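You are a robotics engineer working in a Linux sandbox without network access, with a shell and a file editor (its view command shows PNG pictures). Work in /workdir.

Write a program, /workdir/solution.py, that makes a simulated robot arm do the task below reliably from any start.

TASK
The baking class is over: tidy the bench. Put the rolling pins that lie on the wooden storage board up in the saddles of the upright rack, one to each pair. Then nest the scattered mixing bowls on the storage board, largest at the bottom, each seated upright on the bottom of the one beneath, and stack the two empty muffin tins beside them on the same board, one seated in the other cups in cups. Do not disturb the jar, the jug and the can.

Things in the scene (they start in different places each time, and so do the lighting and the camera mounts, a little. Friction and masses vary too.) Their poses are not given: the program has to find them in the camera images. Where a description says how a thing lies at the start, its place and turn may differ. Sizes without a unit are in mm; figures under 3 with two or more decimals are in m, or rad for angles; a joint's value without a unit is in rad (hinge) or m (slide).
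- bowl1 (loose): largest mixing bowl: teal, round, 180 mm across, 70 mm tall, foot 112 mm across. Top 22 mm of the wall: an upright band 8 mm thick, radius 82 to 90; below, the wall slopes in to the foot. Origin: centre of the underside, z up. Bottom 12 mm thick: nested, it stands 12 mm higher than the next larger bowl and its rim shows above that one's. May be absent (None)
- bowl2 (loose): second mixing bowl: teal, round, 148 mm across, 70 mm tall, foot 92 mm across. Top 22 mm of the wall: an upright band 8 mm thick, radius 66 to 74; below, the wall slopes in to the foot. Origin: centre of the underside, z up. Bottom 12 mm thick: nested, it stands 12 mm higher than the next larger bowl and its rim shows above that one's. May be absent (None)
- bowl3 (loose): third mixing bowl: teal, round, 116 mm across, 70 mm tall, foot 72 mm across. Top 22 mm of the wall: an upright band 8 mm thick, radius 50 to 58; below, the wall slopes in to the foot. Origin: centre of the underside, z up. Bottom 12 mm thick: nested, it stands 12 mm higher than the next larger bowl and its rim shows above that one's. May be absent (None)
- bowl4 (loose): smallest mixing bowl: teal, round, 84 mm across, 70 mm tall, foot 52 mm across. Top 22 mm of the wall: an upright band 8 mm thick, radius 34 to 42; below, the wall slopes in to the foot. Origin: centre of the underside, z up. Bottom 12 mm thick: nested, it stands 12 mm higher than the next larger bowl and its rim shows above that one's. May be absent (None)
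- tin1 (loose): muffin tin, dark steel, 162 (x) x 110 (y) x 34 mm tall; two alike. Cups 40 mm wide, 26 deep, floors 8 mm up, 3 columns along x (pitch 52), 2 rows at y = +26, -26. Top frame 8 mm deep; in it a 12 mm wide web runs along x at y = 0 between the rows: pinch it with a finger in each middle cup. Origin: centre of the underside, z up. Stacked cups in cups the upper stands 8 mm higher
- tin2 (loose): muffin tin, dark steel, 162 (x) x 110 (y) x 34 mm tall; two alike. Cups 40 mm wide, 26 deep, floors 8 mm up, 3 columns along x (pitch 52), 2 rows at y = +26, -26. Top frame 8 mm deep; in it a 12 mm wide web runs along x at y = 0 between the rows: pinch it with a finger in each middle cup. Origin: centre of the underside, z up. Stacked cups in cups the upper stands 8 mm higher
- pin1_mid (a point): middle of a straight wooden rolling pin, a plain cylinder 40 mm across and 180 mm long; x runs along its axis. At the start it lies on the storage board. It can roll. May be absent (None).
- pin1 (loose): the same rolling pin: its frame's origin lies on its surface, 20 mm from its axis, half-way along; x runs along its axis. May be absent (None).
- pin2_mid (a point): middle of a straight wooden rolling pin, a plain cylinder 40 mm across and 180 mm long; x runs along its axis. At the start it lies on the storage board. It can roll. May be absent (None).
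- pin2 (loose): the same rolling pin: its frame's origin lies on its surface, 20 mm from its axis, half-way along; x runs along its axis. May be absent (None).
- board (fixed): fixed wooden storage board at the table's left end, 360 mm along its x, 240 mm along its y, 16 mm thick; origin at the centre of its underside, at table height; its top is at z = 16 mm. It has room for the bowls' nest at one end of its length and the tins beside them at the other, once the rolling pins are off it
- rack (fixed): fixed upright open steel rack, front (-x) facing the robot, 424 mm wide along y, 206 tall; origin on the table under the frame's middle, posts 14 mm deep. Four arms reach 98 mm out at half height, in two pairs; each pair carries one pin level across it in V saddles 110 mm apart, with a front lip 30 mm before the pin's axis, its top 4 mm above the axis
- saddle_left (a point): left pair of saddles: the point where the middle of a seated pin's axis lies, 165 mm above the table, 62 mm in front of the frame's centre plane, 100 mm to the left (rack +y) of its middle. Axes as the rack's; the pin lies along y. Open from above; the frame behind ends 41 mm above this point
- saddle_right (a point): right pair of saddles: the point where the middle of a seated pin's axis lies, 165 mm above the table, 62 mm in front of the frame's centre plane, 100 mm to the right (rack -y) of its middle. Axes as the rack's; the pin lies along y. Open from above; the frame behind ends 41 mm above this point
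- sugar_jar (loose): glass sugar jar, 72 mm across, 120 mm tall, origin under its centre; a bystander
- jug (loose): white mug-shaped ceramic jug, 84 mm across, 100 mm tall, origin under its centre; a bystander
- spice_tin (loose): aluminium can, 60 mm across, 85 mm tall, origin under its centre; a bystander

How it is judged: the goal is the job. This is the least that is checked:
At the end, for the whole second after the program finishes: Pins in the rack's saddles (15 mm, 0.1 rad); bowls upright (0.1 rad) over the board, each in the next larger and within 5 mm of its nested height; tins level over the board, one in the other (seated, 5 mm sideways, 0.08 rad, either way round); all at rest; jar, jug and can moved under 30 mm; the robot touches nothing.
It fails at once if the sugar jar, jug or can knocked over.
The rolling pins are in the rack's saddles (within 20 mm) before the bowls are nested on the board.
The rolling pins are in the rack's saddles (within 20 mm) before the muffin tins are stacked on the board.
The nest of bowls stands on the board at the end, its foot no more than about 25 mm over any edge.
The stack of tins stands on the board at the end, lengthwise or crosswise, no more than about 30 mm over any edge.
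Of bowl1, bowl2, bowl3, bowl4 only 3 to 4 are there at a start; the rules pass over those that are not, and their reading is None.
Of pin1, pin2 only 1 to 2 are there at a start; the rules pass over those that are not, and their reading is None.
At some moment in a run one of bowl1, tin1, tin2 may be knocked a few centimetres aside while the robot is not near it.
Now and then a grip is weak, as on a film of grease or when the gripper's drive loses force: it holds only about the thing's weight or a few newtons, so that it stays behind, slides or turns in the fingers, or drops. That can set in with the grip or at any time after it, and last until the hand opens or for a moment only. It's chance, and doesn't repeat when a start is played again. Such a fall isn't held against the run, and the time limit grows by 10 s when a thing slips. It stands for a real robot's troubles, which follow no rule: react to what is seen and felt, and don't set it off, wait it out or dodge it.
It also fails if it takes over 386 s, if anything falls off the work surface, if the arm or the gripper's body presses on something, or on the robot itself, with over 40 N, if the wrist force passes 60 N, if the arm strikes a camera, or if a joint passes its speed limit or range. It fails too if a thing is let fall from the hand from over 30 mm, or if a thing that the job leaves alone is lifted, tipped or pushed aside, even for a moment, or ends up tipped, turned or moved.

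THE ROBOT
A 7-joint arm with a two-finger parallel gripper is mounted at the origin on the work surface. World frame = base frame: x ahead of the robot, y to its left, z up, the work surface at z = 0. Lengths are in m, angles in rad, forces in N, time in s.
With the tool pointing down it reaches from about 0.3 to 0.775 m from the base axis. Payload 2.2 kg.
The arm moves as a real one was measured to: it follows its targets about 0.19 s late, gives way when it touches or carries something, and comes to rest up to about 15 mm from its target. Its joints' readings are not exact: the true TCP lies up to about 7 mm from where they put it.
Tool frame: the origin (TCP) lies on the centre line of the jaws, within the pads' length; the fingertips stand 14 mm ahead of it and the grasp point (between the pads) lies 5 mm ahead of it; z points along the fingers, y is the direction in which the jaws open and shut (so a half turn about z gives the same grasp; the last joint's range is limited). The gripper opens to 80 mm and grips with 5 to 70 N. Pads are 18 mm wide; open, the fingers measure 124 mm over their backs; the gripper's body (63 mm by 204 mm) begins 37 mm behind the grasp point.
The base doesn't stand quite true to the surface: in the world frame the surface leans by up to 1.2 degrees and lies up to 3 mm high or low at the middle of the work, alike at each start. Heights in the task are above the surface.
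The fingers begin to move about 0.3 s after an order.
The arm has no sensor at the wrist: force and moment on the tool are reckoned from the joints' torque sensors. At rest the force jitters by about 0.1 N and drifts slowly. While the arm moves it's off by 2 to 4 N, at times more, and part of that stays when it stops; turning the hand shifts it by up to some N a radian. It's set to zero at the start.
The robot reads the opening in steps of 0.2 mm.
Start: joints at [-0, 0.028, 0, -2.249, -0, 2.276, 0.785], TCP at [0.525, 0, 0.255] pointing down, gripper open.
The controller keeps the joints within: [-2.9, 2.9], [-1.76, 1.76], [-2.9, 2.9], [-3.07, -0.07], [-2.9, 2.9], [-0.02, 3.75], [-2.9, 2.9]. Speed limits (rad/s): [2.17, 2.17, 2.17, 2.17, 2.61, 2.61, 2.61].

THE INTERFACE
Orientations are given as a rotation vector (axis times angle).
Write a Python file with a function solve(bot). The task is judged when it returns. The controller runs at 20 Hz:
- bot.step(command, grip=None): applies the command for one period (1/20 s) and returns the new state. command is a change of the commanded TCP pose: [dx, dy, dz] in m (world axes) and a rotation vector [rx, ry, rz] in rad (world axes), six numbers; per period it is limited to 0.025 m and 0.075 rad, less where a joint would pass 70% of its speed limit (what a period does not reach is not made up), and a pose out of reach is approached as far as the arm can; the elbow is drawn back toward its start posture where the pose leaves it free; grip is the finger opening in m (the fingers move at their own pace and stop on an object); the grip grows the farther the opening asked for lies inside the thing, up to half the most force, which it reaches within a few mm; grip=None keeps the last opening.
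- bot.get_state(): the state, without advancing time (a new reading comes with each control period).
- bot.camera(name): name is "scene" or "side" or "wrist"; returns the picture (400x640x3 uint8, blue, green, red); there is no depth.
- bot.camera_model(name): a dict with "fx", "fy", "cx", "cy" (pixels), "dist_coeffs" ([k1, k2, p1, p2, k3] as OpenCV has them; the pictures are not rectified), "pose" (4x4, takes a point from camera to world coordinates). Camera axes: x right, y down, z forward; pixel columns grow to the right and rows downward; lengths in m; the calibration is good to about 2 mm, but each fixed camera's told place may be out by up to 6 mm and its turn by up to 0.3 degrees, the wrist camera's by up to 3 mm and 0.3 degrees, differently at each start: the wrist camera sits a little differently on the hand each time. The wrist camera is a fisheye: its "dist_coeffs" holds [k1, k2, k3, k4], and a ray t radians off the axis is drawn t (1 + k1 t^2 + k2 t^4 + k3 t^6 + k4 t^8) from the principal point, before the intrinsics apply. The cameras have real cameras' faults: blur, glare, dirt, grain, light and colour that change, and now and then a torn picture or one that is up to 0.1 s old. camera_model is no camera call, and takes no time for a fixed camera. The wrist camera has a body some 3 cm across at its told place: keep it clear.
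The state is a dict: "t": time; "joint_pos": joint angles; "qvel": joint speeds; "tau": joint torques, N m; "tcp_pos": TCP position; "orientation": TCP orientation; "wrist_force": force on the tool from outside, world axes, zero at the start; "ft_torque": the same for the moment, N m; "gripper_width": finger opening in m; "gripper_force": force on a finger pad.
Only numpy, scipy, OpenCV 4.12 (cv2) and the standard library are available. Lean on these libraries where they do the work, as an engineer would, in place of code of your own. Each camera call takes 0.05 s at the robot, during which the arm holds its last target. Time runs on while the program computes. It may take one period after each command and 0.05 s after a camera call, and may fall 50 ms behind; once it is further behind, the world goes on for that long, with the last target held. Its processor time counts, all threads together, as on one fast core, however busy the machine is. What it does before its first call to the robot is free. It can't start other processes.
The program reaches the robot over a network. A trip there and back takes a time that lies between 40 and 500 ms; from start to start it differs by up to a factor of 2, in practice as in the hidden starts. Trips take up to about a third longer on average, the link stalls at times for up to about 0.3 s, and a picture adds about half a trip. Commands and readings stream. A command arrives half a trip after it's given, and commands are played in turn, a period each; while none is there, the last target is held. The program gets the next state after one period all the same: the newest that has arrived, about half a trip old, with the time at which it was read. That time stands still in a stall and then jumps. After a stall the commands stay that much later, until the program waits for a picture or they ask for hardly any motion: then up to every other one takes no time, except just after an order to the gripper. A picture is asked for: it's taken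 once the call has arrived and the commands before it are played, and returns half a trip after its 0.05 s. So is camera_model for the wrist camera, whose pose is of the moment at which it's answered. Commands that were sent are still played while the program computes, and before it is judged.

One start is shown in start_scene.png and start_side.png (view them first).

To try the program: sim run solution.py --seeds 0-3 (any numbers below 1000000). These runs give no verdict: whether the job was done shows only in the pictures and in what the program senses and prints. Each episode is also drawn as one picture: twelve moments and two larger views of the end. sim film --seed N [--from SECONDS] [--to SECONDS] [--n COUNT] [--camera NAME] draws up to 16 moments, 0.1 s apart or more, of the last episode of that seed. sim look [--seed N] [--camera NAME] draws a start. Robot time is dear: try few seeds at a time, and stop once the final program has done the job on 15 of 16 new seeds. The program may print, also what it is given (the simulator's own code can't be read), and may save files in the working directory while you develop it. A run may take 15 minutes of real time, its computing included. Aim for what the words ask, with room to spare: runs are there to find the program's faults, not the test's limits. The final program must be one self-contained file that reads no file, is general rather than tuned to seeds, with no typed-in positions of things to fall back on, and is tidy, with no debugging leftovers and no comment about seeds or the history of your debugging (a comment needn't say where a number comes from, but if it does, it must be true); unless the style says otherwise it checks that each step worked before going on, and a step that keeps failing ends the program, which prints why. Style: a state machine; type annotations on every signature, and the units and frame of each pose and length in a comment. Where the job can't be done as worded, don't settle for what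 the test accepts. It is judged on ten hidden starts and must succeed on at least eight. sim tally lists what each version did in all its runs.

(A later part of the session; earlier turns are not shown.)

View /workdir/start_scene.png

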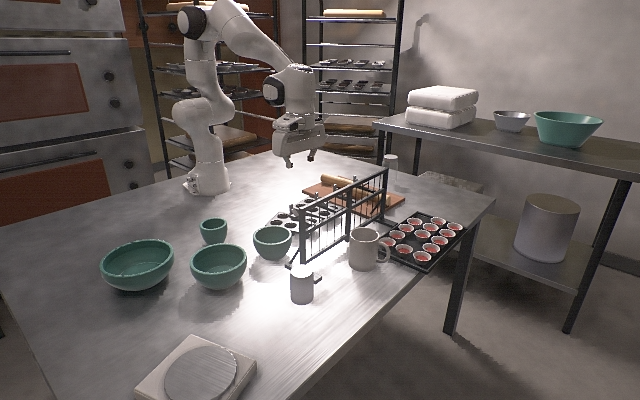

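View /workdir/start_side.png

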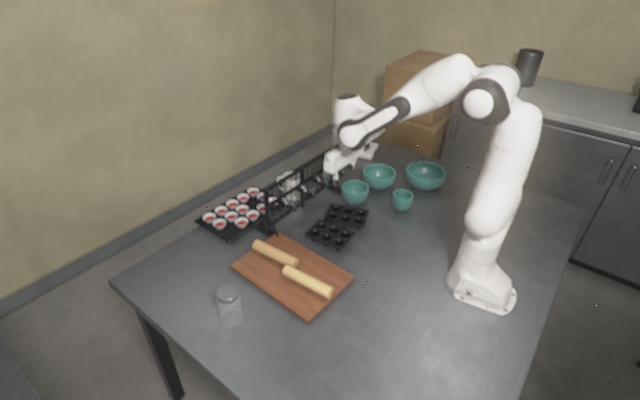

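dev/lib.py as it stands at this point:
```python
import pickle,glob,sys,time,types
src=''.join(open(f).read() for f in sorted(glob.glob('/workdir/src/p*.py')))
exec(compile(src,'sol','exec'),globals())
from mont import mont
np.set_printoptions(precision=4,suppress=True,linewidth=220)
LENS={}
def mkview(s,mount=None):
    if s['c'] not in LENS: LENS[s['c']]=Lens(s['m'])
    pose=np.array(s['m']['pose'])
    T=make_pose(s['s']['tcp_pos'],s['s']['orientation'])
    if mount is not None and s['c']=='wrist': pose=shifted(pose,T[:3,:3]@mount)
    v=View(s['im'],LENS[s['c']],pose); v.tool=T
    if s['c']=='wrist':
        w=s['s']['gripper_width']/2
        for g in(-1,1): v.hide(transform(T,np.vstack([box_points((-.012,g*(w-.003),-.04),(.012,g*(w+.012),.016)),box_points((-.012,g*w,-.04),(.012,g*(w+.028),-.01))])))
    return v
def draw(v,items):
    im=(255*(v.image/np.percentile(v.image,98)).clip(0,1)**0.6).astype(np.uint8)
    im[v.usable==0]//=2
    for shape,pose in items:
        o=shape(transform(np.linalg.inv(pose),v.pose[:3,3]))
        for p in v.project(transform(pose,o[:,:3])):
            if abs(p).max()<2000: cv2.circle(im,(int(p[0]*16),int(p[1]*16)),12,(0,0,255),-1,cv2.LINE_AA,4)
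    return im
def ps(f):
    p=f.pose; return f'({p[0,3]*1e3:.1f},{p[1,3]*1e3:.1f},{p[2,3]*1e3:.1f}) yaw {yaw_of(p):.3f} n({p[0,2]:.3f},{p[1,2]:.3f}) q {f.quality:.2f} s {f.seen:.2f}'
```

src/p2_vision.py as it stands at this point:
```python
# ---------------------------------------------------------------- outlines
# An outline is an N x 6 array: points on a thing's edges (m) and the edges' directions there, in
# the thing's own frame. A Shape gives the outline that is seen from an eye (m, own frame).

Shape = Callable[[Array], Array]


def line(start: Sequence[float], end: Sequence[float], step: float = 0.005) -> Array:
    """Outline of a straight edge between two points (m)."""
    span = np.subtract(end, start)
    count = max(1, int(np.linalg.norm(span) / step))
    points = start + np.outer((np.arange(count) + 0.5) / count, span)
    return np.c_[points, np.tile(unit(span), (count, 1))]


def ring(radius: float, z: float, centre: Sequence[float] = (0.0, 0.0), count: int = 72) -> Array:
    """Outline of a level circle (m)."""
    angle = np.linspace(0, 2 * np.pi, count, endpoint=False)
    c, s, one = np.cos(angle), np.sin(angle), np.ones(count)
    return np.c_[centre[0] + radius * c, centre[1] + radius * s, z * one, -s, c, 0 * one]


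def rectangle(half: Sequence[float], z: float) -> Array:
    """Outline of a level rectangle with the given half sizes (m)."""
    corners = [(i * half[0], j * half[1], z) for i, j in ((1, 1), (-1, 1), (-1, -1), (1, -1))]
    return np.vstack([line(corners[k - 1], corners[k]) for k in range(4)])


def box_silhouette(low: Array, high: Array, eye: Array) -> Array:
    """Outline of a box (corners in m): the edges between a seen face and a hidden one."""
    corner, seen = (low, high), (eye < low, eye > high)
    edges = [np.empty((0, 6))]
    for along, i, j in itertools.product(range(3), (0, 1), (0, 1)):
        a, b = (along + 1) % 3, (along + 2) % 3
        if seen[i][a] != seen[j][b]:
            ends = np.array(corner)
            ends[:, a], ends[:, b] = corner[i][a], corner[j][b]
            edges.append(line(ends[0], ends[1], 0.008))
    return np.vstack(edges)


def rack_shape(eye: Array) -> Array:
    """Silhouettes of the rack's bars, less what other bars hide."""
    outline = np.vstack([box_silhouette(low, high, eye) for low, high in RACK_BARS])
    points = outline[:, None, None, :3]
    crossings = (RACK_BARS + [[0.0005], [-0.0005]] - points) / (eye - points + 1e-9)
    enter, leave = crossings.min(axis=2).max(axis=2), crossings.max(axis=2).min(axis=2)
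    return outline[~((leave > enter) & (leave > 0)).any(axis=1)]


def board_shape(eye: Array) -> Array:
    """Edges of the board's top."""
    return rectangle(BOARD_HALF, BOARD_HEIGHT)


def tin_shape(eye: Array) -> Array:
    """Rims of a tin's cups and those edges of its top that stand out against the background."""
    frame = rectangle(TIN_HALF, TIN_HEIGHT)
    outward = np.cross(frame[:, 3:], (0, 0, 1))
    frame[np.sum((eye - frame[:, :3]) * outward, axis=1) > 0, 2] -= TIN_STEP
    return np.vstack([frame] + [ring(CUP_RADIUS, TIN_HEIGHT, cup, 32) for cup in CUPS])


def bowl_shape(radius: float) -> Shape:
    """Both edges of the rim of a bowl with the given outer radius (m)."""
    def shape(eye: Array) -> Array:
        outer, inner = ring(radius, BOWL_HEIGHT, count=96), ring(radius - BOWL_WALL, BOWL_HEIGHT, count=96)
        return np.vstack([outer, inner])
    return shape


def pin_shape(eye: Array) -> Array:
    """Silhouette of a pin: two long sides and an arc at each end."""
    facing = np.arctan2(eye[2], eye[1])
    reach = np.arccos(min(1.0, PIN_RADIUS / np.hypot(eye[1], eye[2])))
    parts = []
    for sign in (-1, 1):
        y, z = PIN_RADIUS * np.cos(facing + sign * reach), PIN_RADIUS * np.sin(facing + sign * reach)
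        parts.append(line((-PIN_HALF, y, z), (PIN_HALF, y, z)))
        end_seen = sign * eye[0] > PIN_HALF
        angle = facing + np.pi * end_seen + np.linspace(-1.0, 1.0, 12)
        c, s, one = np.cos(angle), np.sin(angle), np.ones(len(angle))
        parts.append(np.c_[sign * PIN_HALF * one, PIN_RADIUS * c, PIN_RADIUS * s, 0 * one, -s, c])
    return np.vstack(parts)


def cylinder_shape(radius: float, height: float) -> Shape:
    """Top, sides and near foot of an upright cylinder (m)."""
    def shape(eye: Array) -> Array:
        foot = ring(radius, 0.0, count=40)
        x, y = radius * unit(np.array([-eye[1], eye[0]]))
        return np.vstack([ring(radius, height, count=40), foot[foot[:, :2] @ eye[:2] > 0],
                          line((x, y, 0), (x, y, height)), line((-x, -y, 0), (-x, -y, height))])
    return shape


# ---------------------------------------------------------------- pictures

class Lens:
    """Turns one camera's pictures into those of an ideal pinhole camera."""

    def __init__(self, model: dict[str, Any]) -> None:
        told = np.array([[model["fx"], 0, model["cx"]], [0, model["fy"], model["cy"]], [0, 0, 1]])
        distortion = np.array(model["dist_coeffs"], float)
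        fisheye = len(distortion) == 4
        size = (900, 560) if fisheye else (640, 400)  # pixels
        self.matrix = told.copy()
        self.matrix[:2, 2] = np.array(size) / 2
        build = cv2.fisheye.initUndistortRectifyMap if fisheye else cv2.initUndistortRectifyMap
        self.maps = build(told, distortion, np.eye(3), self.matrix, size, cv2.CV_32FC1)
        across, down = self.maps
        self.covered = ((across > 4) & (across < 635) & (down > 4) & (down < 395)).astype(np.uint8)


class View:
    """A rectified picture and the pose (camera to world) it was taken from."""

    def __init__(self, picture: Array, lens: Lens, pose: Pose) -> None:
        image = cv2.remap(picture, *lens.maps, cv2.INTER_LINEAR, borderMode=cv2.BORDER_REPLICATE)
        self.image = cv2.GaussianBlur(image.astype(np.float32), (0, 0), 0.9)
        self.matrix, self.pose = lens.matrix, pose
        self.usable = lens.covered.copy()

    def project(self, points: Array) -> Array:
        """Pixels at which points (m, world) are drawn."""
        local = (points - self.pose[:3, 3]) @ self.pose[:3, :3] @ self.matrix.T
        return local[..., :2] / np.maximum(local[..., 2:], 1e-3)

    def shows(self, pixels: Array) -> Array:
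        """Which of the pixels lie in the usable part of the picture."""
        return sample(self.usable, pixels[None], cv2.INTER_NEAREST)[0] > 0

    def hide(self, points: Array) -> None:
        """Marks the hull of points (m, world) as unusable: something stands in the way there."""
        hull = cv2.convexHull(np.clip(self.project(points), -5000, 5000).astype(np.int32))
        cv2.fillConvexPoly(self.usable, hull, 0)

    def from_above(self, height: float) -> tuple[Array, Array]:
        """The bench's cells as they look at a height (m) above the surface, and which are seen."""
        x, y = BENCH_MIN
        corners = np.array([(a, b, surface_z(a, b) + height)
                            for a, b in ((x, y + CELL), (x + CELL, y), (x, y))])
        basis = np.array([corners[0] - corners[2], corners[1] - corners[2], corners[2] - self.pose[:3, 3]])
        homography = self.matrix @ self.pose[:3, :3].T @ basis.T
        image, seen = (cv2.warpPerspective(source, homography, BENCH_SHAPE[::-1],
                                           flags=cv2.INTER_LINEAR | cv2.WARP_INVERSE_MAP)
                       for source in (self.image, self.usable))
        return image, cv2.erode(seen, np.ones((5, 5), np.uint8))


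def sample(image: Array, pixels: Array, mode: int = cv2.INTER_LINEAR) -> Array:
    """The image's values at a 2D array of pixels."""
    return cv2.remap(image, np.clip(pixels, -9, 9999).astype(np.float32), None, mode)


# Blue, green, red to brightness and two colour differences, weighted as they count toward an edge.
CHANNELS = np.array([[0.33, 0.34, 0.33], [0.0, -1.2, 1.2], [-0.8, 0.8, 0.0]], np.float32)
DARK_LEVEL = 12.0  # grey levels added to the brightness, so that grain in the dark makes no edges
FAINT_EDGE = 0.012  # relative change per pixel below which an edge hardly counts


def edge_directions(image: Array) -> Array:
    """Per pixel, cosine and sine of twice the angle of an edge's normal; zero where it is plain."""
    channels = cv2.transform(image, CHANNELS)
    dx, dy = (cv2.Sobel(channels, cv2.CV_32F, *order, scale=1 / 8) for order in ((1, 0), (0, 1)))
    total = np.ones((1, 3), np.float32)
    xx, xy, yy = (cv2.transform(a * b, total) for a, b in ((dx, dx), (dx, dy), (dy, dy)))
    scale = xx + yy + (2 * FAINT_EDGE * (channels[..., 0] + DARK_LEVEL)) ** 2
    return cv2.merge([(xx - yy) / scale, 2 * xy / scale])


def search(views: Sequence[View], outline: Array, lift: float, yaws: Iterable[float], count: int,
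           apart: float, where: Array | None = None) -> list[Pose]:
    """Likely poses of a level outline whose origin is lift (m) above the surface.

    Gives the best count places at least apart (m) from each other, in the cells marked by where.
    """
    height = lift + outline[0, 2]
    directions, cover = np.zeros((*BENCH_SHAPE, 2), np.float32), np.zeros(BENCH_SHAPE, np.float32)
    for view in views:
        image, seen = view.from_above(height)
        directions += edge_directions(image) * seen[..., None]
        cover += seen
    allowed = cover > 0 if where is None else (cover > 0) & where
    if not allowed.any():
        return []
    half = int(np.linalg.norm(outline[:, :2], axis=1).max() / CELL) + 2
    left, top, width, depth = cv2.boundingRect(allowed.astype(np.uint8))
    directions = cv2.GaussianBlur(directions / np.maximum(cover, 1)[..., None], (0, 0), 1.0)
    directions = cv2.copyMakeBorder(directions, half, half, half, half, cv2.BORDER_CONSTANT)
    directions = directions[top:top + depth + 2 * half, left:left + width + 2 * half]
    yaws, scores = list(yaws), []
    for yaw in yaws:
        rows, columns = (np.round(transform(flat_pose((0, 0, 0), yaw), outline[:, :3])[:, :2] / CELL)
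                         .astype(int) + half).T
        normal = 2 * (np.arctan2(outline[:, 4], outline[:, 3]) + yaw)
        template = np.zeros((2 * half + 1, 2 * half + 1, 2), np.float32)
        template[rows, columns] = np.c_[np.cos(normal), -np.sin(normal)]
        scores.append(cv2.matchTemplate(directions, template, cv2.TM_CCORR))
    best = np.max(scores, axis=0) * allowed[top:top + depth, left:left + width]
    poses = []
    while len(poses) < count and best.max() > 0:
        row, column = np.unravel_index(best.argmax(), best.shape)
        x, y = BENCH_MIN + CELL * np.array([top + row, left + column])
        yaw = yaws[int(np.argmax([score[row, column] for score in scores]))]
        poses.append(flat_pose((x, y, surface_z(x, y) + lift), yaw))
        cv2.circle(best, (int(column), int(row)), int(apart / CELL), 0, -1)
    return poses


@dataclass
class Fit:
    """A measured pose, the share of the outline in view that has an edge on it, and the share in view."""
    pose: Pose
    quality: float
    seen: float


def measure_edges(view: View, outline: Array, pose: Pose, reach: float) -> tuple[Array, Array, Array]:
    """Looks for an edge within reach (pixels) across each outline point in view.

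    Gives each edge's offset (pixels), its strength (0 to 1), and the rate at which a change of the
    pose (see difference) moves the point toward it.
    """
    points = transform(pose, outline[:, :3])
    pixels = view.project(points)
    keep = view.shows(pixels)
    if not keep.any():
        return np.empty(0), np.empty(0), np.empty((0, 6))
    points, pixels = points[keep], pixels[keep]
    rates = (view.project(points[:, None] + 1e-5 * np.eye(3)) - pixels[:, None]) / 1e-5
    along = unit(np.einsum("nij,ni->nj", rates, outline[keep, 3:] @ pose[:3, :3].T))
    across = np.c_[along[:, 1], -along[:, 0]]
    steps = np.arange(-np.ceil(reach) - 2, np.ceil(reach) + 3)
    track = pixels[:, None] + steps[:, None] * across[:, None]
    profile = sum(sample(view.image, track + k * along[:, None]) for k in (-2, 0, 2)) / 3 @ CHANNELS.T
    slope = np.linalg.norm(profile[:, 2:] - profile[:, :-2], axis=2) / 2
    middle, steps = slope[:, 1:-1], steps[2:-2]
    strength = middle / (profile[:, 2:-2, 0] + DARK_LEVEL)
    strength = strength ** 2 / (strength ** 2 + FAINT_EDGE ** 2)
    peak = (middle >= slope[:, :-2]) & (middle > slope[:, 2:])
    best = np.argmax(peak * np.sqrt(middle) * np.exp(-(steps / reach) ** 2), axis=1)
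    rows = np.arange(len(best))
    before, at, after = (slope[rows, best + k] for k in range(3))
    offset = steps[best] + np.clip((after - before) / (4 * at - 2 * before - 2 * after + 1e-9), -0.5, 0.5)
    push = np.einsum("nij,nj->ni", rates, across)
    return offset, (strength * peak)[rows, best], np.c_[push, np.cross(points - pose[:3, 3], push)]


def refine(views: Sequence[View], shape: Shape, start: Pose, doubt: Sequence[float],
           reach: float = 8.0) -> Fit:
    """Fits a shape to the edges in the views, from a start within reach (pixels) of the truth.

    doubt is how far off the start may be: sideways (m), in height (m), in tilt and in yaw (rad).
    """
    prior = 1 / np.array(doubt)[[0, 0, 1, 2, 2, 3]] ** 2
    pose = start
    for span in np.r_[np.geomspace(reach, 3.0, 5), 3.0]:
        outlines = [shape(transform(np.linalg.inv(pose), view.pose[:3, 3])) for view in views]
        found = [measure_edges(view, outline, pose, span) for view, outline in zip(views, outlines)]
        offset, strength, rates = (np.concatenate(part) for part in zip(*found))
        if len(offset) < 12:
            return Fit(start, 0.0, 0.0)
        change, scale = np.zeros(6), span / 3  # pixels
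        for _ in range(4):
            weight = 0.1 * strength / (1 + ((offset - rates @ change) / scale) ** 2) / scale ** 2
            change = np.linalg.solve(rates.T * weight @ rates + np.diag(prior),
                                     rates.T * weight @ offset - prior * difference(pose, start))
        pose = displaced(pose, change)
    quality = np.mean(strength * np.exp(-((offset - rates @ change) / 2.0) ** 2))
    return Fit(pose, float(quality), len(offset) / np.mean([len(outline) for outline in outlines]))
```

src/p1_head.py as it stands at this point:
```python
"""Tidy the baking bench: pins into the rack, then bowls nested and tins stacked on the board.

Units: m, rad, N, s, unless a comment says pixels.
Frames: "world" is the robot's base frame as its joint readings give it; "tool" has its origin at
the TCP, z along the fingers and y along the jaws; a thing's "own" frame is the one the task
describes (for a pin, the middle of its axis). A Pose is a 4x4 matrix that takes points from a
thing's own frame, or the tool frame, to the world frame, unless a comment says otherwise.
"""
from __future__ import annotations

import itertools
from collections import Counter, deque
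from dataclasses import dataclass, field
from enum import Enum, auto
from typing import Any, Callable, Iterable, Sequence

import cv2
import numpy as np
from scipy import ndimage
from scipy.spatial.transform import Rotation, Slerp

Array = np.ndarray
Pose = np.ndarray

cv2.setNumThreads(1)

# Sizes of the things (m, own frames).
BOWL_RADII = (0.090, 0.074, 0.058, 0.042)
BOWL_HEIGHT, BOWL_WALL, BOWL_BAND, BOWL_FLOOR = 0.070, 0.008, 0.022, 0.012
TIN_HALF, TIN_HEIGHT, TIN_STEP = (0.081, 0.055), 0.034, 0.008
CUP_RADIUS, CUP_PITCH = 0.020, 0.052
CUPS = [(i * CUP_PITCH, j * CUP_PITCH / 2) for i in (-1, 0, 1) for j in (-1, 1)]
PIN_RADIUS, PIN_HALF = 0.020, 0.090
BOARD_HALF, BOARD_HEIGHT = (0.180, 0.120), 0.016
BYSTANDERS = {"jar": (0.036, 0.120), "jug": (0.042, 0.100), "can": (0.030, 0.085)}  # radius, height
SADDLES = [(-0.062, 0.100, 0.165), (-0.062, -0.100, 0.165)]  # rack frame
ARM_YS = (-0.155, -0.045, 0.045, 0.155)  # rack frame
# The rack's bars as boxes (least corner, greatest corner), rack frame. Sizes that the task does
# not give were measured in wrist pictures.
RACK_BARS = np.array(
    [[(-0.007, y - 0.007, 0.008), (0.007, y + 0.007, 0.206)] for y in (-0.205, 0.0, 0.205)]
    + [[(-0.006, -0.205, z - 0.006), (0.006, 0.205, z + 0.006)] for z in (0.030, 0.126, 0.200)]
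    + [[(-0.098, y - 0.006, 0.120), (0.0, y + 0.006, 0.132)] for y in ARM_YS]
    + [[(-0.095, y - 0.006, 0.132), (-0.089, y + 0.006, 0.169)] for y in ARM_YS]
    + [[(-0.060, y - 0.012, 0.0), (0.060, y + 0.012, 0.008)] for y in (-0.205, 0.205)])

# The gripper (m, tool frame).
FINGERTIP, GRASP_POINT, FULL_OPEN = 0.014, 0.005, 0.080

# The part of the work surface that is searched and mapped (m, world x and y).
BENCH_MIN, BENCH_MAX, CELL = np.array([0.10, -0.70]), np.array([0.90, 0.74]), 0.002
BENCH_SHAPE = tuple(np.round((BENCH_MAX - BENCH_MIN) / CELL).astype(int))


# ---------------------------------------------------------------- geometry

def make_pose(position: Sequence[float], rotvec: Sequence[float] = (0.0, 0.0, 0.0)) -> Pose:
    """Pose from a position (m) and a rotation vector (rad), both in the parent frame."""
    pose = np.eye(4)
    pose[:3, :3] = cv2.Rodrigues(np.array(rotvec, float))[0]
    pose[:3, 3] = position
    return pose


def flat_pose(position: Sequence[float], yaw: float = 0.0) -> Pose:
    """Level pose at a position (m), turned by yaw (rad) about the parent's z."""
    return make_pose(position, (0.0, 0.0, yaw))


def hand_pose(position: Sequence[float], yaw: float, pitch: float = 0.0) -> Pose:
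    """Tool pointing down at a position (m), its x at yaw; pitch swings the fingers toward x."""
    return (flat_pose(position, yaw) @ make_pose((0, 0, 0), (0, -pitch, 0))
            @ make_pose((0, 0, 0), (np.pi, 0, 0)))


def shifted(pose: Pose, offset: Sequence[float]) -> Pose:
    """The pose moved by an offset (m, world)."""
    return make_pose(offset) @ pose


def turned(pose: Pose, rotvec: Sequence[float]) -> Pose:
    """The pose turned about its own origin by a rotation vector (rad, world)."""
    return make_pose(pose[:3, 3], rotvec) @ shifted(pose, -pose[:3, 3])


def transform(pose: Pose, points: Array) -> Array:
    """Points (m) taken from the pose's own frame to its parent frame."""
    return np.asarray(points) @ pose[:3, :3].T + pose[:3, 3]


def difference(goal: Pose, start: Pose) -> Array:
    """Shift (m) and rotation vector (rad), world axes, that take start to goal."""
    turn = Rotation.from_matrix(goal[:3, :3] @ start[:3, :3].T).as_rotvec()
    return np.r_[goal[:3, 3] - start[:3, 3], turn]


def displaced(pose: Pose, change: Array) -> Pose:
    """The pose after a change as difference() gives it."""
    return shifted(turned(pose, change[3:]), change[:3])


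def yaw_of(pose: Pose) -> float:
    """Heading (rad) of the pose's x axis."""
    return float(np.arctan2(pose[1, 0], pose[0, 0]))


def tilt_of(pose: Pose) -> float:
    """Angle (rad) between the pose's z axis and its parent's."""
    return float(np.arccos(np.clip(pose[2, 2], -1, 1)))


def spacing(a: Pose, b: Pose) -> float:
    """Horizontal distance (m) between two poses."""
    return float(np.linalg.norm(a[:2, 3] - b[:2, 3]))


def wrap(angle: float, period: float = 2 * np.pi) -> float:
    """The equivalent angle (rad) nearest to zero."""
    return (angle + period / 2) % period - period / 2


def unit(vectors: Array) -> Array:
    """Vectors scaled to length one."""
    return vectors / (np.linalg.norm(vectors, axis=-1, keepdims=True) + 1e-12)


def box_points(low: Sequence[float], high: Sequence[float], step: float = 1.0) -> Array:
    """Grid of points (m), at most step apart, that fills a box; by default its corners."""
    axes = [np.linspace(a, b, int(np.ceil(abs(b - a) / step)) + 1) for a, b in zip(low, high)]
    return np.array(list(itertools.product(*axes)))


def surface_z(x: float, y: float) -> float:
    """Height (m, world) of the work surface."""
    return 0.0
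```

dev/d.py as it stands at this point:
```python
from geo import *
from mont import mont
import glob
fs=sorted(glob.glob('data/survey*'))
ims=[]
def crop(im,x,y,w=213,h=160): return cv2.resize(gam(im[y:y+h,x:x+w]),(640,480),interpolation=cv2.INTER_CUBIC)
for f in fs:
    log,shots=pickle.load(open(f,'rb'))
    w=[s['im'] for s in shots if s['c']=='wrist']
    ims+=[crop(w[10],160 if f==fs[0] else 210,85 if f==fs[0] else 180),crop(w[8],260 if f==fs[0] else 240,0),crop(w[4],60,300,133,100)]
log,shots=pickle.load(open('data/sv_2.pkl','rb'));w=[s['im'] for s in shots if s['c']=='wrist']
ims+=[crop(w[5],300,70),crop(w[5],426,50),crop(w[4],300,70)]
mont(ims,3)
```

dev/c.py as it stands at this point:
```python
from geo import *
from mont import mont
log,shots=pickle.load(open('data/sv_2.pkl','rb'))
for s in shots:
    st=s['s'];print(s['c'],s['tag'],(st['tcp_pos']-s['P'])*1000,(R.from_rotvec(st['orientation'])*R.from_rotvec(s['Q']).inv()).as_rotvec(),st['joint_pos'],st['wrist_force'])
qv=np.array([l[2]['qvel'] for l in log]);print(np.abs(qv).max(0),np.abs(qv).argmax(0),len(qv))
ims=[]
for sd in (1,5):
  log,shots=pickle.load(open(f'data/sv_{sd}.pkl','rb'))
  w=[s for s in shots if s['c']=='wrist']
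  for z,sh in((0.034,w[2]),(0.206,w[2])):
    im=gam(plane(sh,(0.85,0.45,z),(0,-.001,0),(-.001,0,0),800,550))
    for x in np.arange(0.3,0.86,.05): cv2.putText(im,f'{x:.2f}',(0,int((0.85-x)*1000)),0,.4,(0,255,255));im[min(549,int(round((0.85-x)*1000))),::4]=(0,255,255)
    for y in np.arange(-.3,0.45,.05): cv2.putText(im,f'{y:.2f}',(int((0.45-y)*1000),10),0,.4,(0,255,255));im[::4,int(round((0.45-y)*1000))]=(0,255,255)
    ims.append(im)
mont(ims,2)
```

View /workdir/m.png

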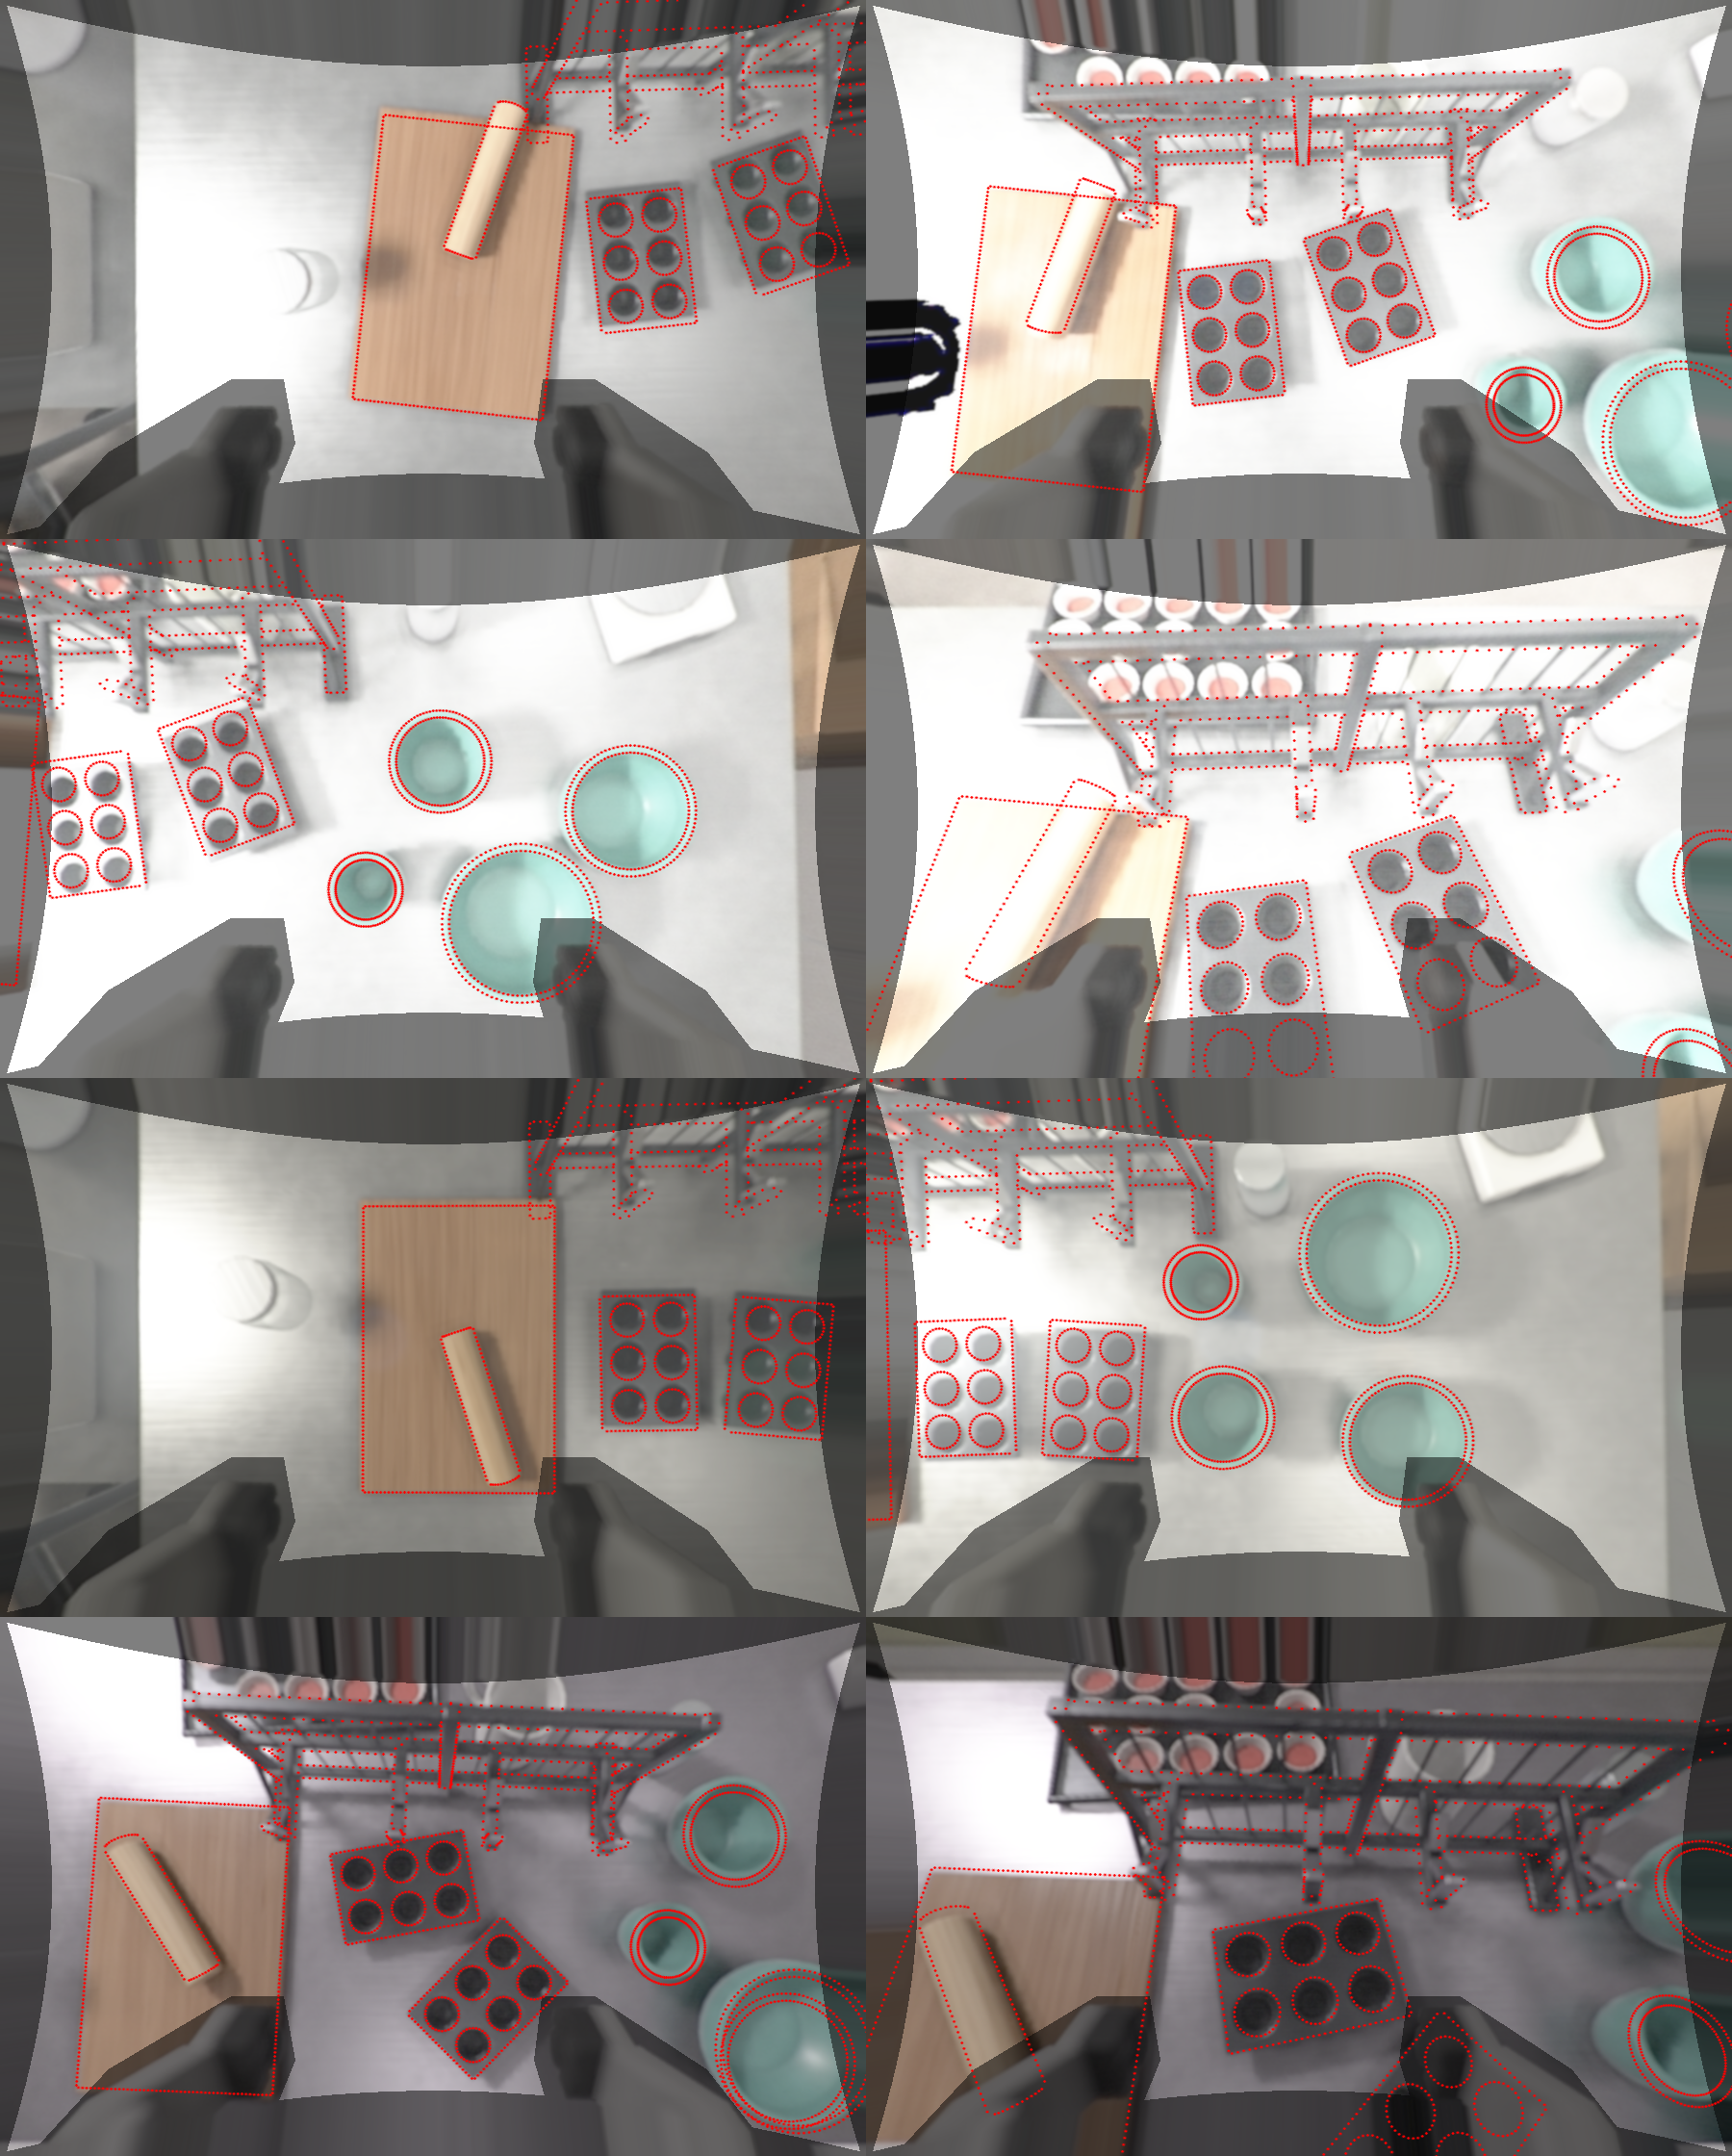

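```bash
cd /workdir; python3 - <<'E'
s=open('src/p2_vision.py').read()
a=s.index('    half = int(np.linalg.norm(outline[:, :2]'); b=s.index('    best = np.max(scores')
s=s[:a]+'''    left, top, width, depth = cv2.boundingRect((cover > 0).astype(np.uint8))
    directions = cv2.GaussianBlur(directions / np.maximum(cover, 1)[..., None], (0, 0), 0.8)
    directions = directions.view(np.complex64)[top:top + depth, left:left + width, 0]
    half = int(np.linalg.norm(outline[:, :2], axis=1).max() / CELL) + 2
    templates = np.zeros((len(yaws), 2 * half + 1, 2 * half + 1), np.complex64)
    for template, yaw in zip(templates, yaws):
        cells = np.round(transform(flat_pose((0, 0, 0), yaw), outline[:, :3])[:, :2] / CELL).astype(int)
        template[tuple(half - cells.T)] = np.exp(2j * (np.arctan2(outline[:, 4], outline[:, 3]) + yaw))
    scores = signal.fftconvolve(directions[None], templates, axes=(1, 2)).real
    scores = scores[:, half:half + depth, half:half + width]
'''+s[b:]
s=s.replace("yaw = yaws[int(np.argmax([score[row, column] for score in scores]))]","yaw = yaws[scores[:, row, column].argmax()]").replace("yaws: Iterable[float], count","yaws: Sequence[float], count")
open('src/p2_vision.py','w').write(s)
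s=open('src/p1_head.py').read()
s=s.replace("from scipy import ndimage","from scipy import ndimage, signal").replace("0.74]), 0.002","0.74]), 0.0025")
open('src/p1_head.py','w').write(s)
E
cat >> dev/lib.py <<'E'
DH=[(0,.333,0),(0,0,-np.pi/2),(0,.316,np.pi/2),(.0825,0,np.pi/2),(-.0825,.384,-np.pi/2),(0,0,np.pi/2),(.088,0,np.pi/2)]
def fk(q,all=False):
    T=np.eye(4);Ts=[]
    for (a,d,al),t in zip(DH,q):
        ca,sa,c,s=np.cos(al),np.sin(al),np.cos(t),np.sin(t)
        T=T@np.array([[c,-s,0,a],[s*ca,c*ca,-sa,-d*sa],[s*sa,c*sa,ca,d*ca],[0,0,0,1]]);Ts.append(T)
    T=T@flat_pose((0,0,.107+.1034),-np.pi/4)
    return (T,Ts) if all else T
def jac(q):
    T,Ts=fk(q,True)
    return np.array([np.r_[np.cross(t[:3,2],T[:3,3]-t[:3,3]),t[:3,2]] for t in Ts]).T
TINOL=np.vstack([rectangle(TIN_HALF,TIN_HEIGHT)]+[ring(CUP_RADIUS,TIN_HEIGHT,c,32) for c in CUPS])
E
cat > dev/ba.py <<'E'
from lib import *
from scipy.optimize import least_squares
old=sorted(glob.glob('data/survey*'))
for sd in range(6):
    shots=pickle.load(open(f'data/sv_{sd}.pkl','rb'))[1]
    if sd<2: shots=shots+pickle.load(open(old[sd],'rb'))[1]
    shots=[s for s in shots if s['c']=='wrist']
    if sd==0: print(difference(fk(shots[2]['s']['joint_pos']),mkview(shots[2]).tool))
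    w=[mkview(s) for s in shots]
    D=(.02,.01,.03,.1);objs=[]
    def add(name,views,ol,yaws,n,apart,shape,keep,rv):
        t=time.process_time();c=search(views,ol,0,yaws,n,apart);t=time.process_time()-t
        fs=sorted([refine(rv,shape,p,D) for p in c],key=lambda f:-f.quality)
        for f in fs[:keep]:
            if f.quality>.55 or name in('rack','board'): objs.append((name,shape,f.pose))
    add('board',[w[3]],board_shape(0),np.arange(-.4,.4,.03),2,.03,board_shape,1,[w[3]])
    add('tin',[w[0],w[1],w[2]],TINOL,np.arange(0,np.pi,.08),2,.09,tin_shape,2,[w[0],w[2]])
    for r in BOWL_RADII: add(f'bowl',[w[1]],bowl_shape(r)(0),[0],1,.03,bowl_shape(r),1,[w[1]])
    obs=[]
    for vi,v in enumerate(w):
        for oi,(name,shape,pose) in enumerate(objs):
            f=refine([v],shape,pose,(.01,.003,.01,.03),10)
            if f.quality<.6 or f.seen<.5: continue
            ol=shape(transform(np.linalg.inv(f.pose),v.pose[:3,3]))
            px=v.project(transform(f.pose,ol[:,:3]));k=v.shows(px);ol=ol[k];px=px[k]
            off,st,_=measure_edges(v,ol,f.pose,3)
            al=unit(v.project(transform(f.pose,ol[:,:3]+1e-4*ol[:,3:]))-px);ac=np.c_[al[:,1],-al[:,0]]
            g=(st>.5)&(abs(off)<2.5)
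            out=np.cross(ol[:,3:],(0,0,1))
            kind={'board':0*ol[:,0],'tin':1+((abs(ol[:,0])<.08)&(abs(ol[:,1])<.054)),'bowl':3+(np.hypot(ol[:,0],ol[:,1])<np.hypot(ol[:,0],ol[:,1]).max()-.004)}[name].astype(int)
            obs.append((vi,oi,ol[g,:3],out[g],kind[g],(px+off[:,None]*ac)[g],ac[g]))
    X=np.linalg.inv(w[0].tool)@w[0].pose
    for usej in (0,1):
        sig=np.r_[[.002]*3,[.003]*3,[.005 if usej else 1e-6]*7,.005,.02,.02,[.001]*5,[.05]*(3*len(objs))]
        def res(x):
            p=x*sig;r=[]
            cams=[fk(s['s']['joint_pos']+p[6:13])@displaced(X,p[:6]) for s in shots]
            for vi,oi,P,out,kind,e,ac in obs:
                o=objs[oi][2];d=p[21+3*oi:24+3*oi];xy=o[:2,3]+d[:2]
                T=make_pose((*xy,p[13]+p[14]*(xy[0]-.5)+p[15]*xy[1]),(p[15],-p[14],0))@flat_pose((0,0,0),yaw_of(o)+d[2])
                w[vi].pose=cams[vi]
                r.append(((w[vi].project(transform(T,P+out*p[16:21][kind,None]))-e)*ac).sum(1))
            return np.r_[np.concatenate(r)*.3,x]
        s=least_squares(res,np.zeros(len(sig)));p=s.x*sig
        print(sd,len(obs),'rms',(np.std(s.fun[:-len(sig)])/.3).round(2),'mount',(p[:6]*1e3).round(1),'dq',(p[6:13]*1e3).round(1),'plane',(p[13:16]*1e3).round(1),'bias',(p[16:21]*1e3).round(2))
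E
cd /workdir; time python3 dev/ba.py
```

```text
[ 0.002   0.     -0.0044 -0.     -0.      0.    ]
0 34 rms 1.36 mount [ 2.9  0.3 -1.3 -1.9 -4.9 25.6] dq [ 0.  0.  0. -0.  0. -0.  0.] plane [-0.4 -0.2 14.3] bias [ 0.13  0.25 -0.29  0.21  0.  ]
0 34 rms 0.91 mount [ 0.3 -0.9 -3.  -4.3 -0.2  5.7] dq [ 0.   1.6  6.5 -5.1  7.4 -2.5 15.4] plane [ 0.1 -1.8 15.3] bias [-1.19 -0.31 -0.46 -0.76 -0.84]
1 37 rms 1.25 mount [ 1.8  2.9 -3.  -0.8 -1.7 25.4] dq [-0.  0.  0. -0.  0. -0.  0.] plane [ 0.   3.3 12.3] bias [ 1.71  0.84 -0.4   0.25 -0.24]
1 37 rms 0.82 mount [-0.5  2.  -4.3 -1.4  2.   5.3] dq [ 0.2  1.9  6.1 -3.8  6.8 -3.9 15.8] plane [ 0.5 -3.5 17.1] bias [-0.08  0.26 -0.55 -0.2  -0.61]
2 18 rms 0.93 mount [ 7.9 -0.1 -4.6  1.9 -0.6 23.7] dq [-0.  0.  0. -0.  0. -0.  0.] plane [ 1.  -1.1 13.7] bias [ 0.83  0.55 -0.17  0.62  0.19]
2 18 rms 0.8 mount [ 2.4 -0.  -3.4  1.3 -4.   3.3] dq [ 0.2 -0.7 -0.6 -4.   9.5 -3.4  9.2] plane [ 1.  -6.7 16.6] bias [-0.88  0.02 -0.32 -0.28 -0.62]
3 13 rms 0.89 mount [ 7.2 -0.3 -0.7 -1.8  0.3 26.1] dq [-0.  0.  0. -0.  0. -0.  0.] plane [-0.9 -6.  14.2] bias [ 0.58  0.49 -0.62  0.76  0.26]
3 13 rms 0.72 mount [ 0.3 -0.1 -1.4 -2.5 -3.2  4.1] dq [ 0.4 -2.4  1.4 -6.2  9.5 -2.1 11.4] plane [  0.3 -13.1  14. ] bias [-0.91 -0.02 -0.76 -0.2  -0.59]
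4 13 rms 1.01 mount [ 1.8 -0.9 -3.9  0.3 -7.2 28.7] dq [-0. -0.  0. -0.  0. -0.  0.] plane [-2.4 -9.3 11.1] bias [ 1.29  0.72 -0.32 -0.15 -0.45]
4 13 rms 0.78 mount [ 0.2 -0.2 -5.1 -3.3 -3.4  4.7] dq [ 0.6  2.1 -1.9 -5.3  9.3 -1.5 13.1] plane [-1.4 -9.9 16.4] bias [-0.58  0.1  -0.49 -0.57 -0.75]
5 17 rms 1.17 mount [ 5.1 -1.5 -2.5  2.7 -4.4 26.2] dq [-0.  0. -0.  0.  0. -0.  0.] plane [-0.4  7.9 24.4] bias [-0.05  0.83 -0.2   0.72  0.09]
5 17 rms 0.81 mount [-1.8 -0.1 -5.2  1.3 -1.3  4.5] dq [ 0.2  2.2  4.5 -5.8  8.3 -2.6 12.4] plane [-0.3 -7.6 20.7] bias [-1.08  0.14 -0.41 -0.05 -0.57]

real	1m21.130s
user	1m51.833s
sys	0m27.745s
```

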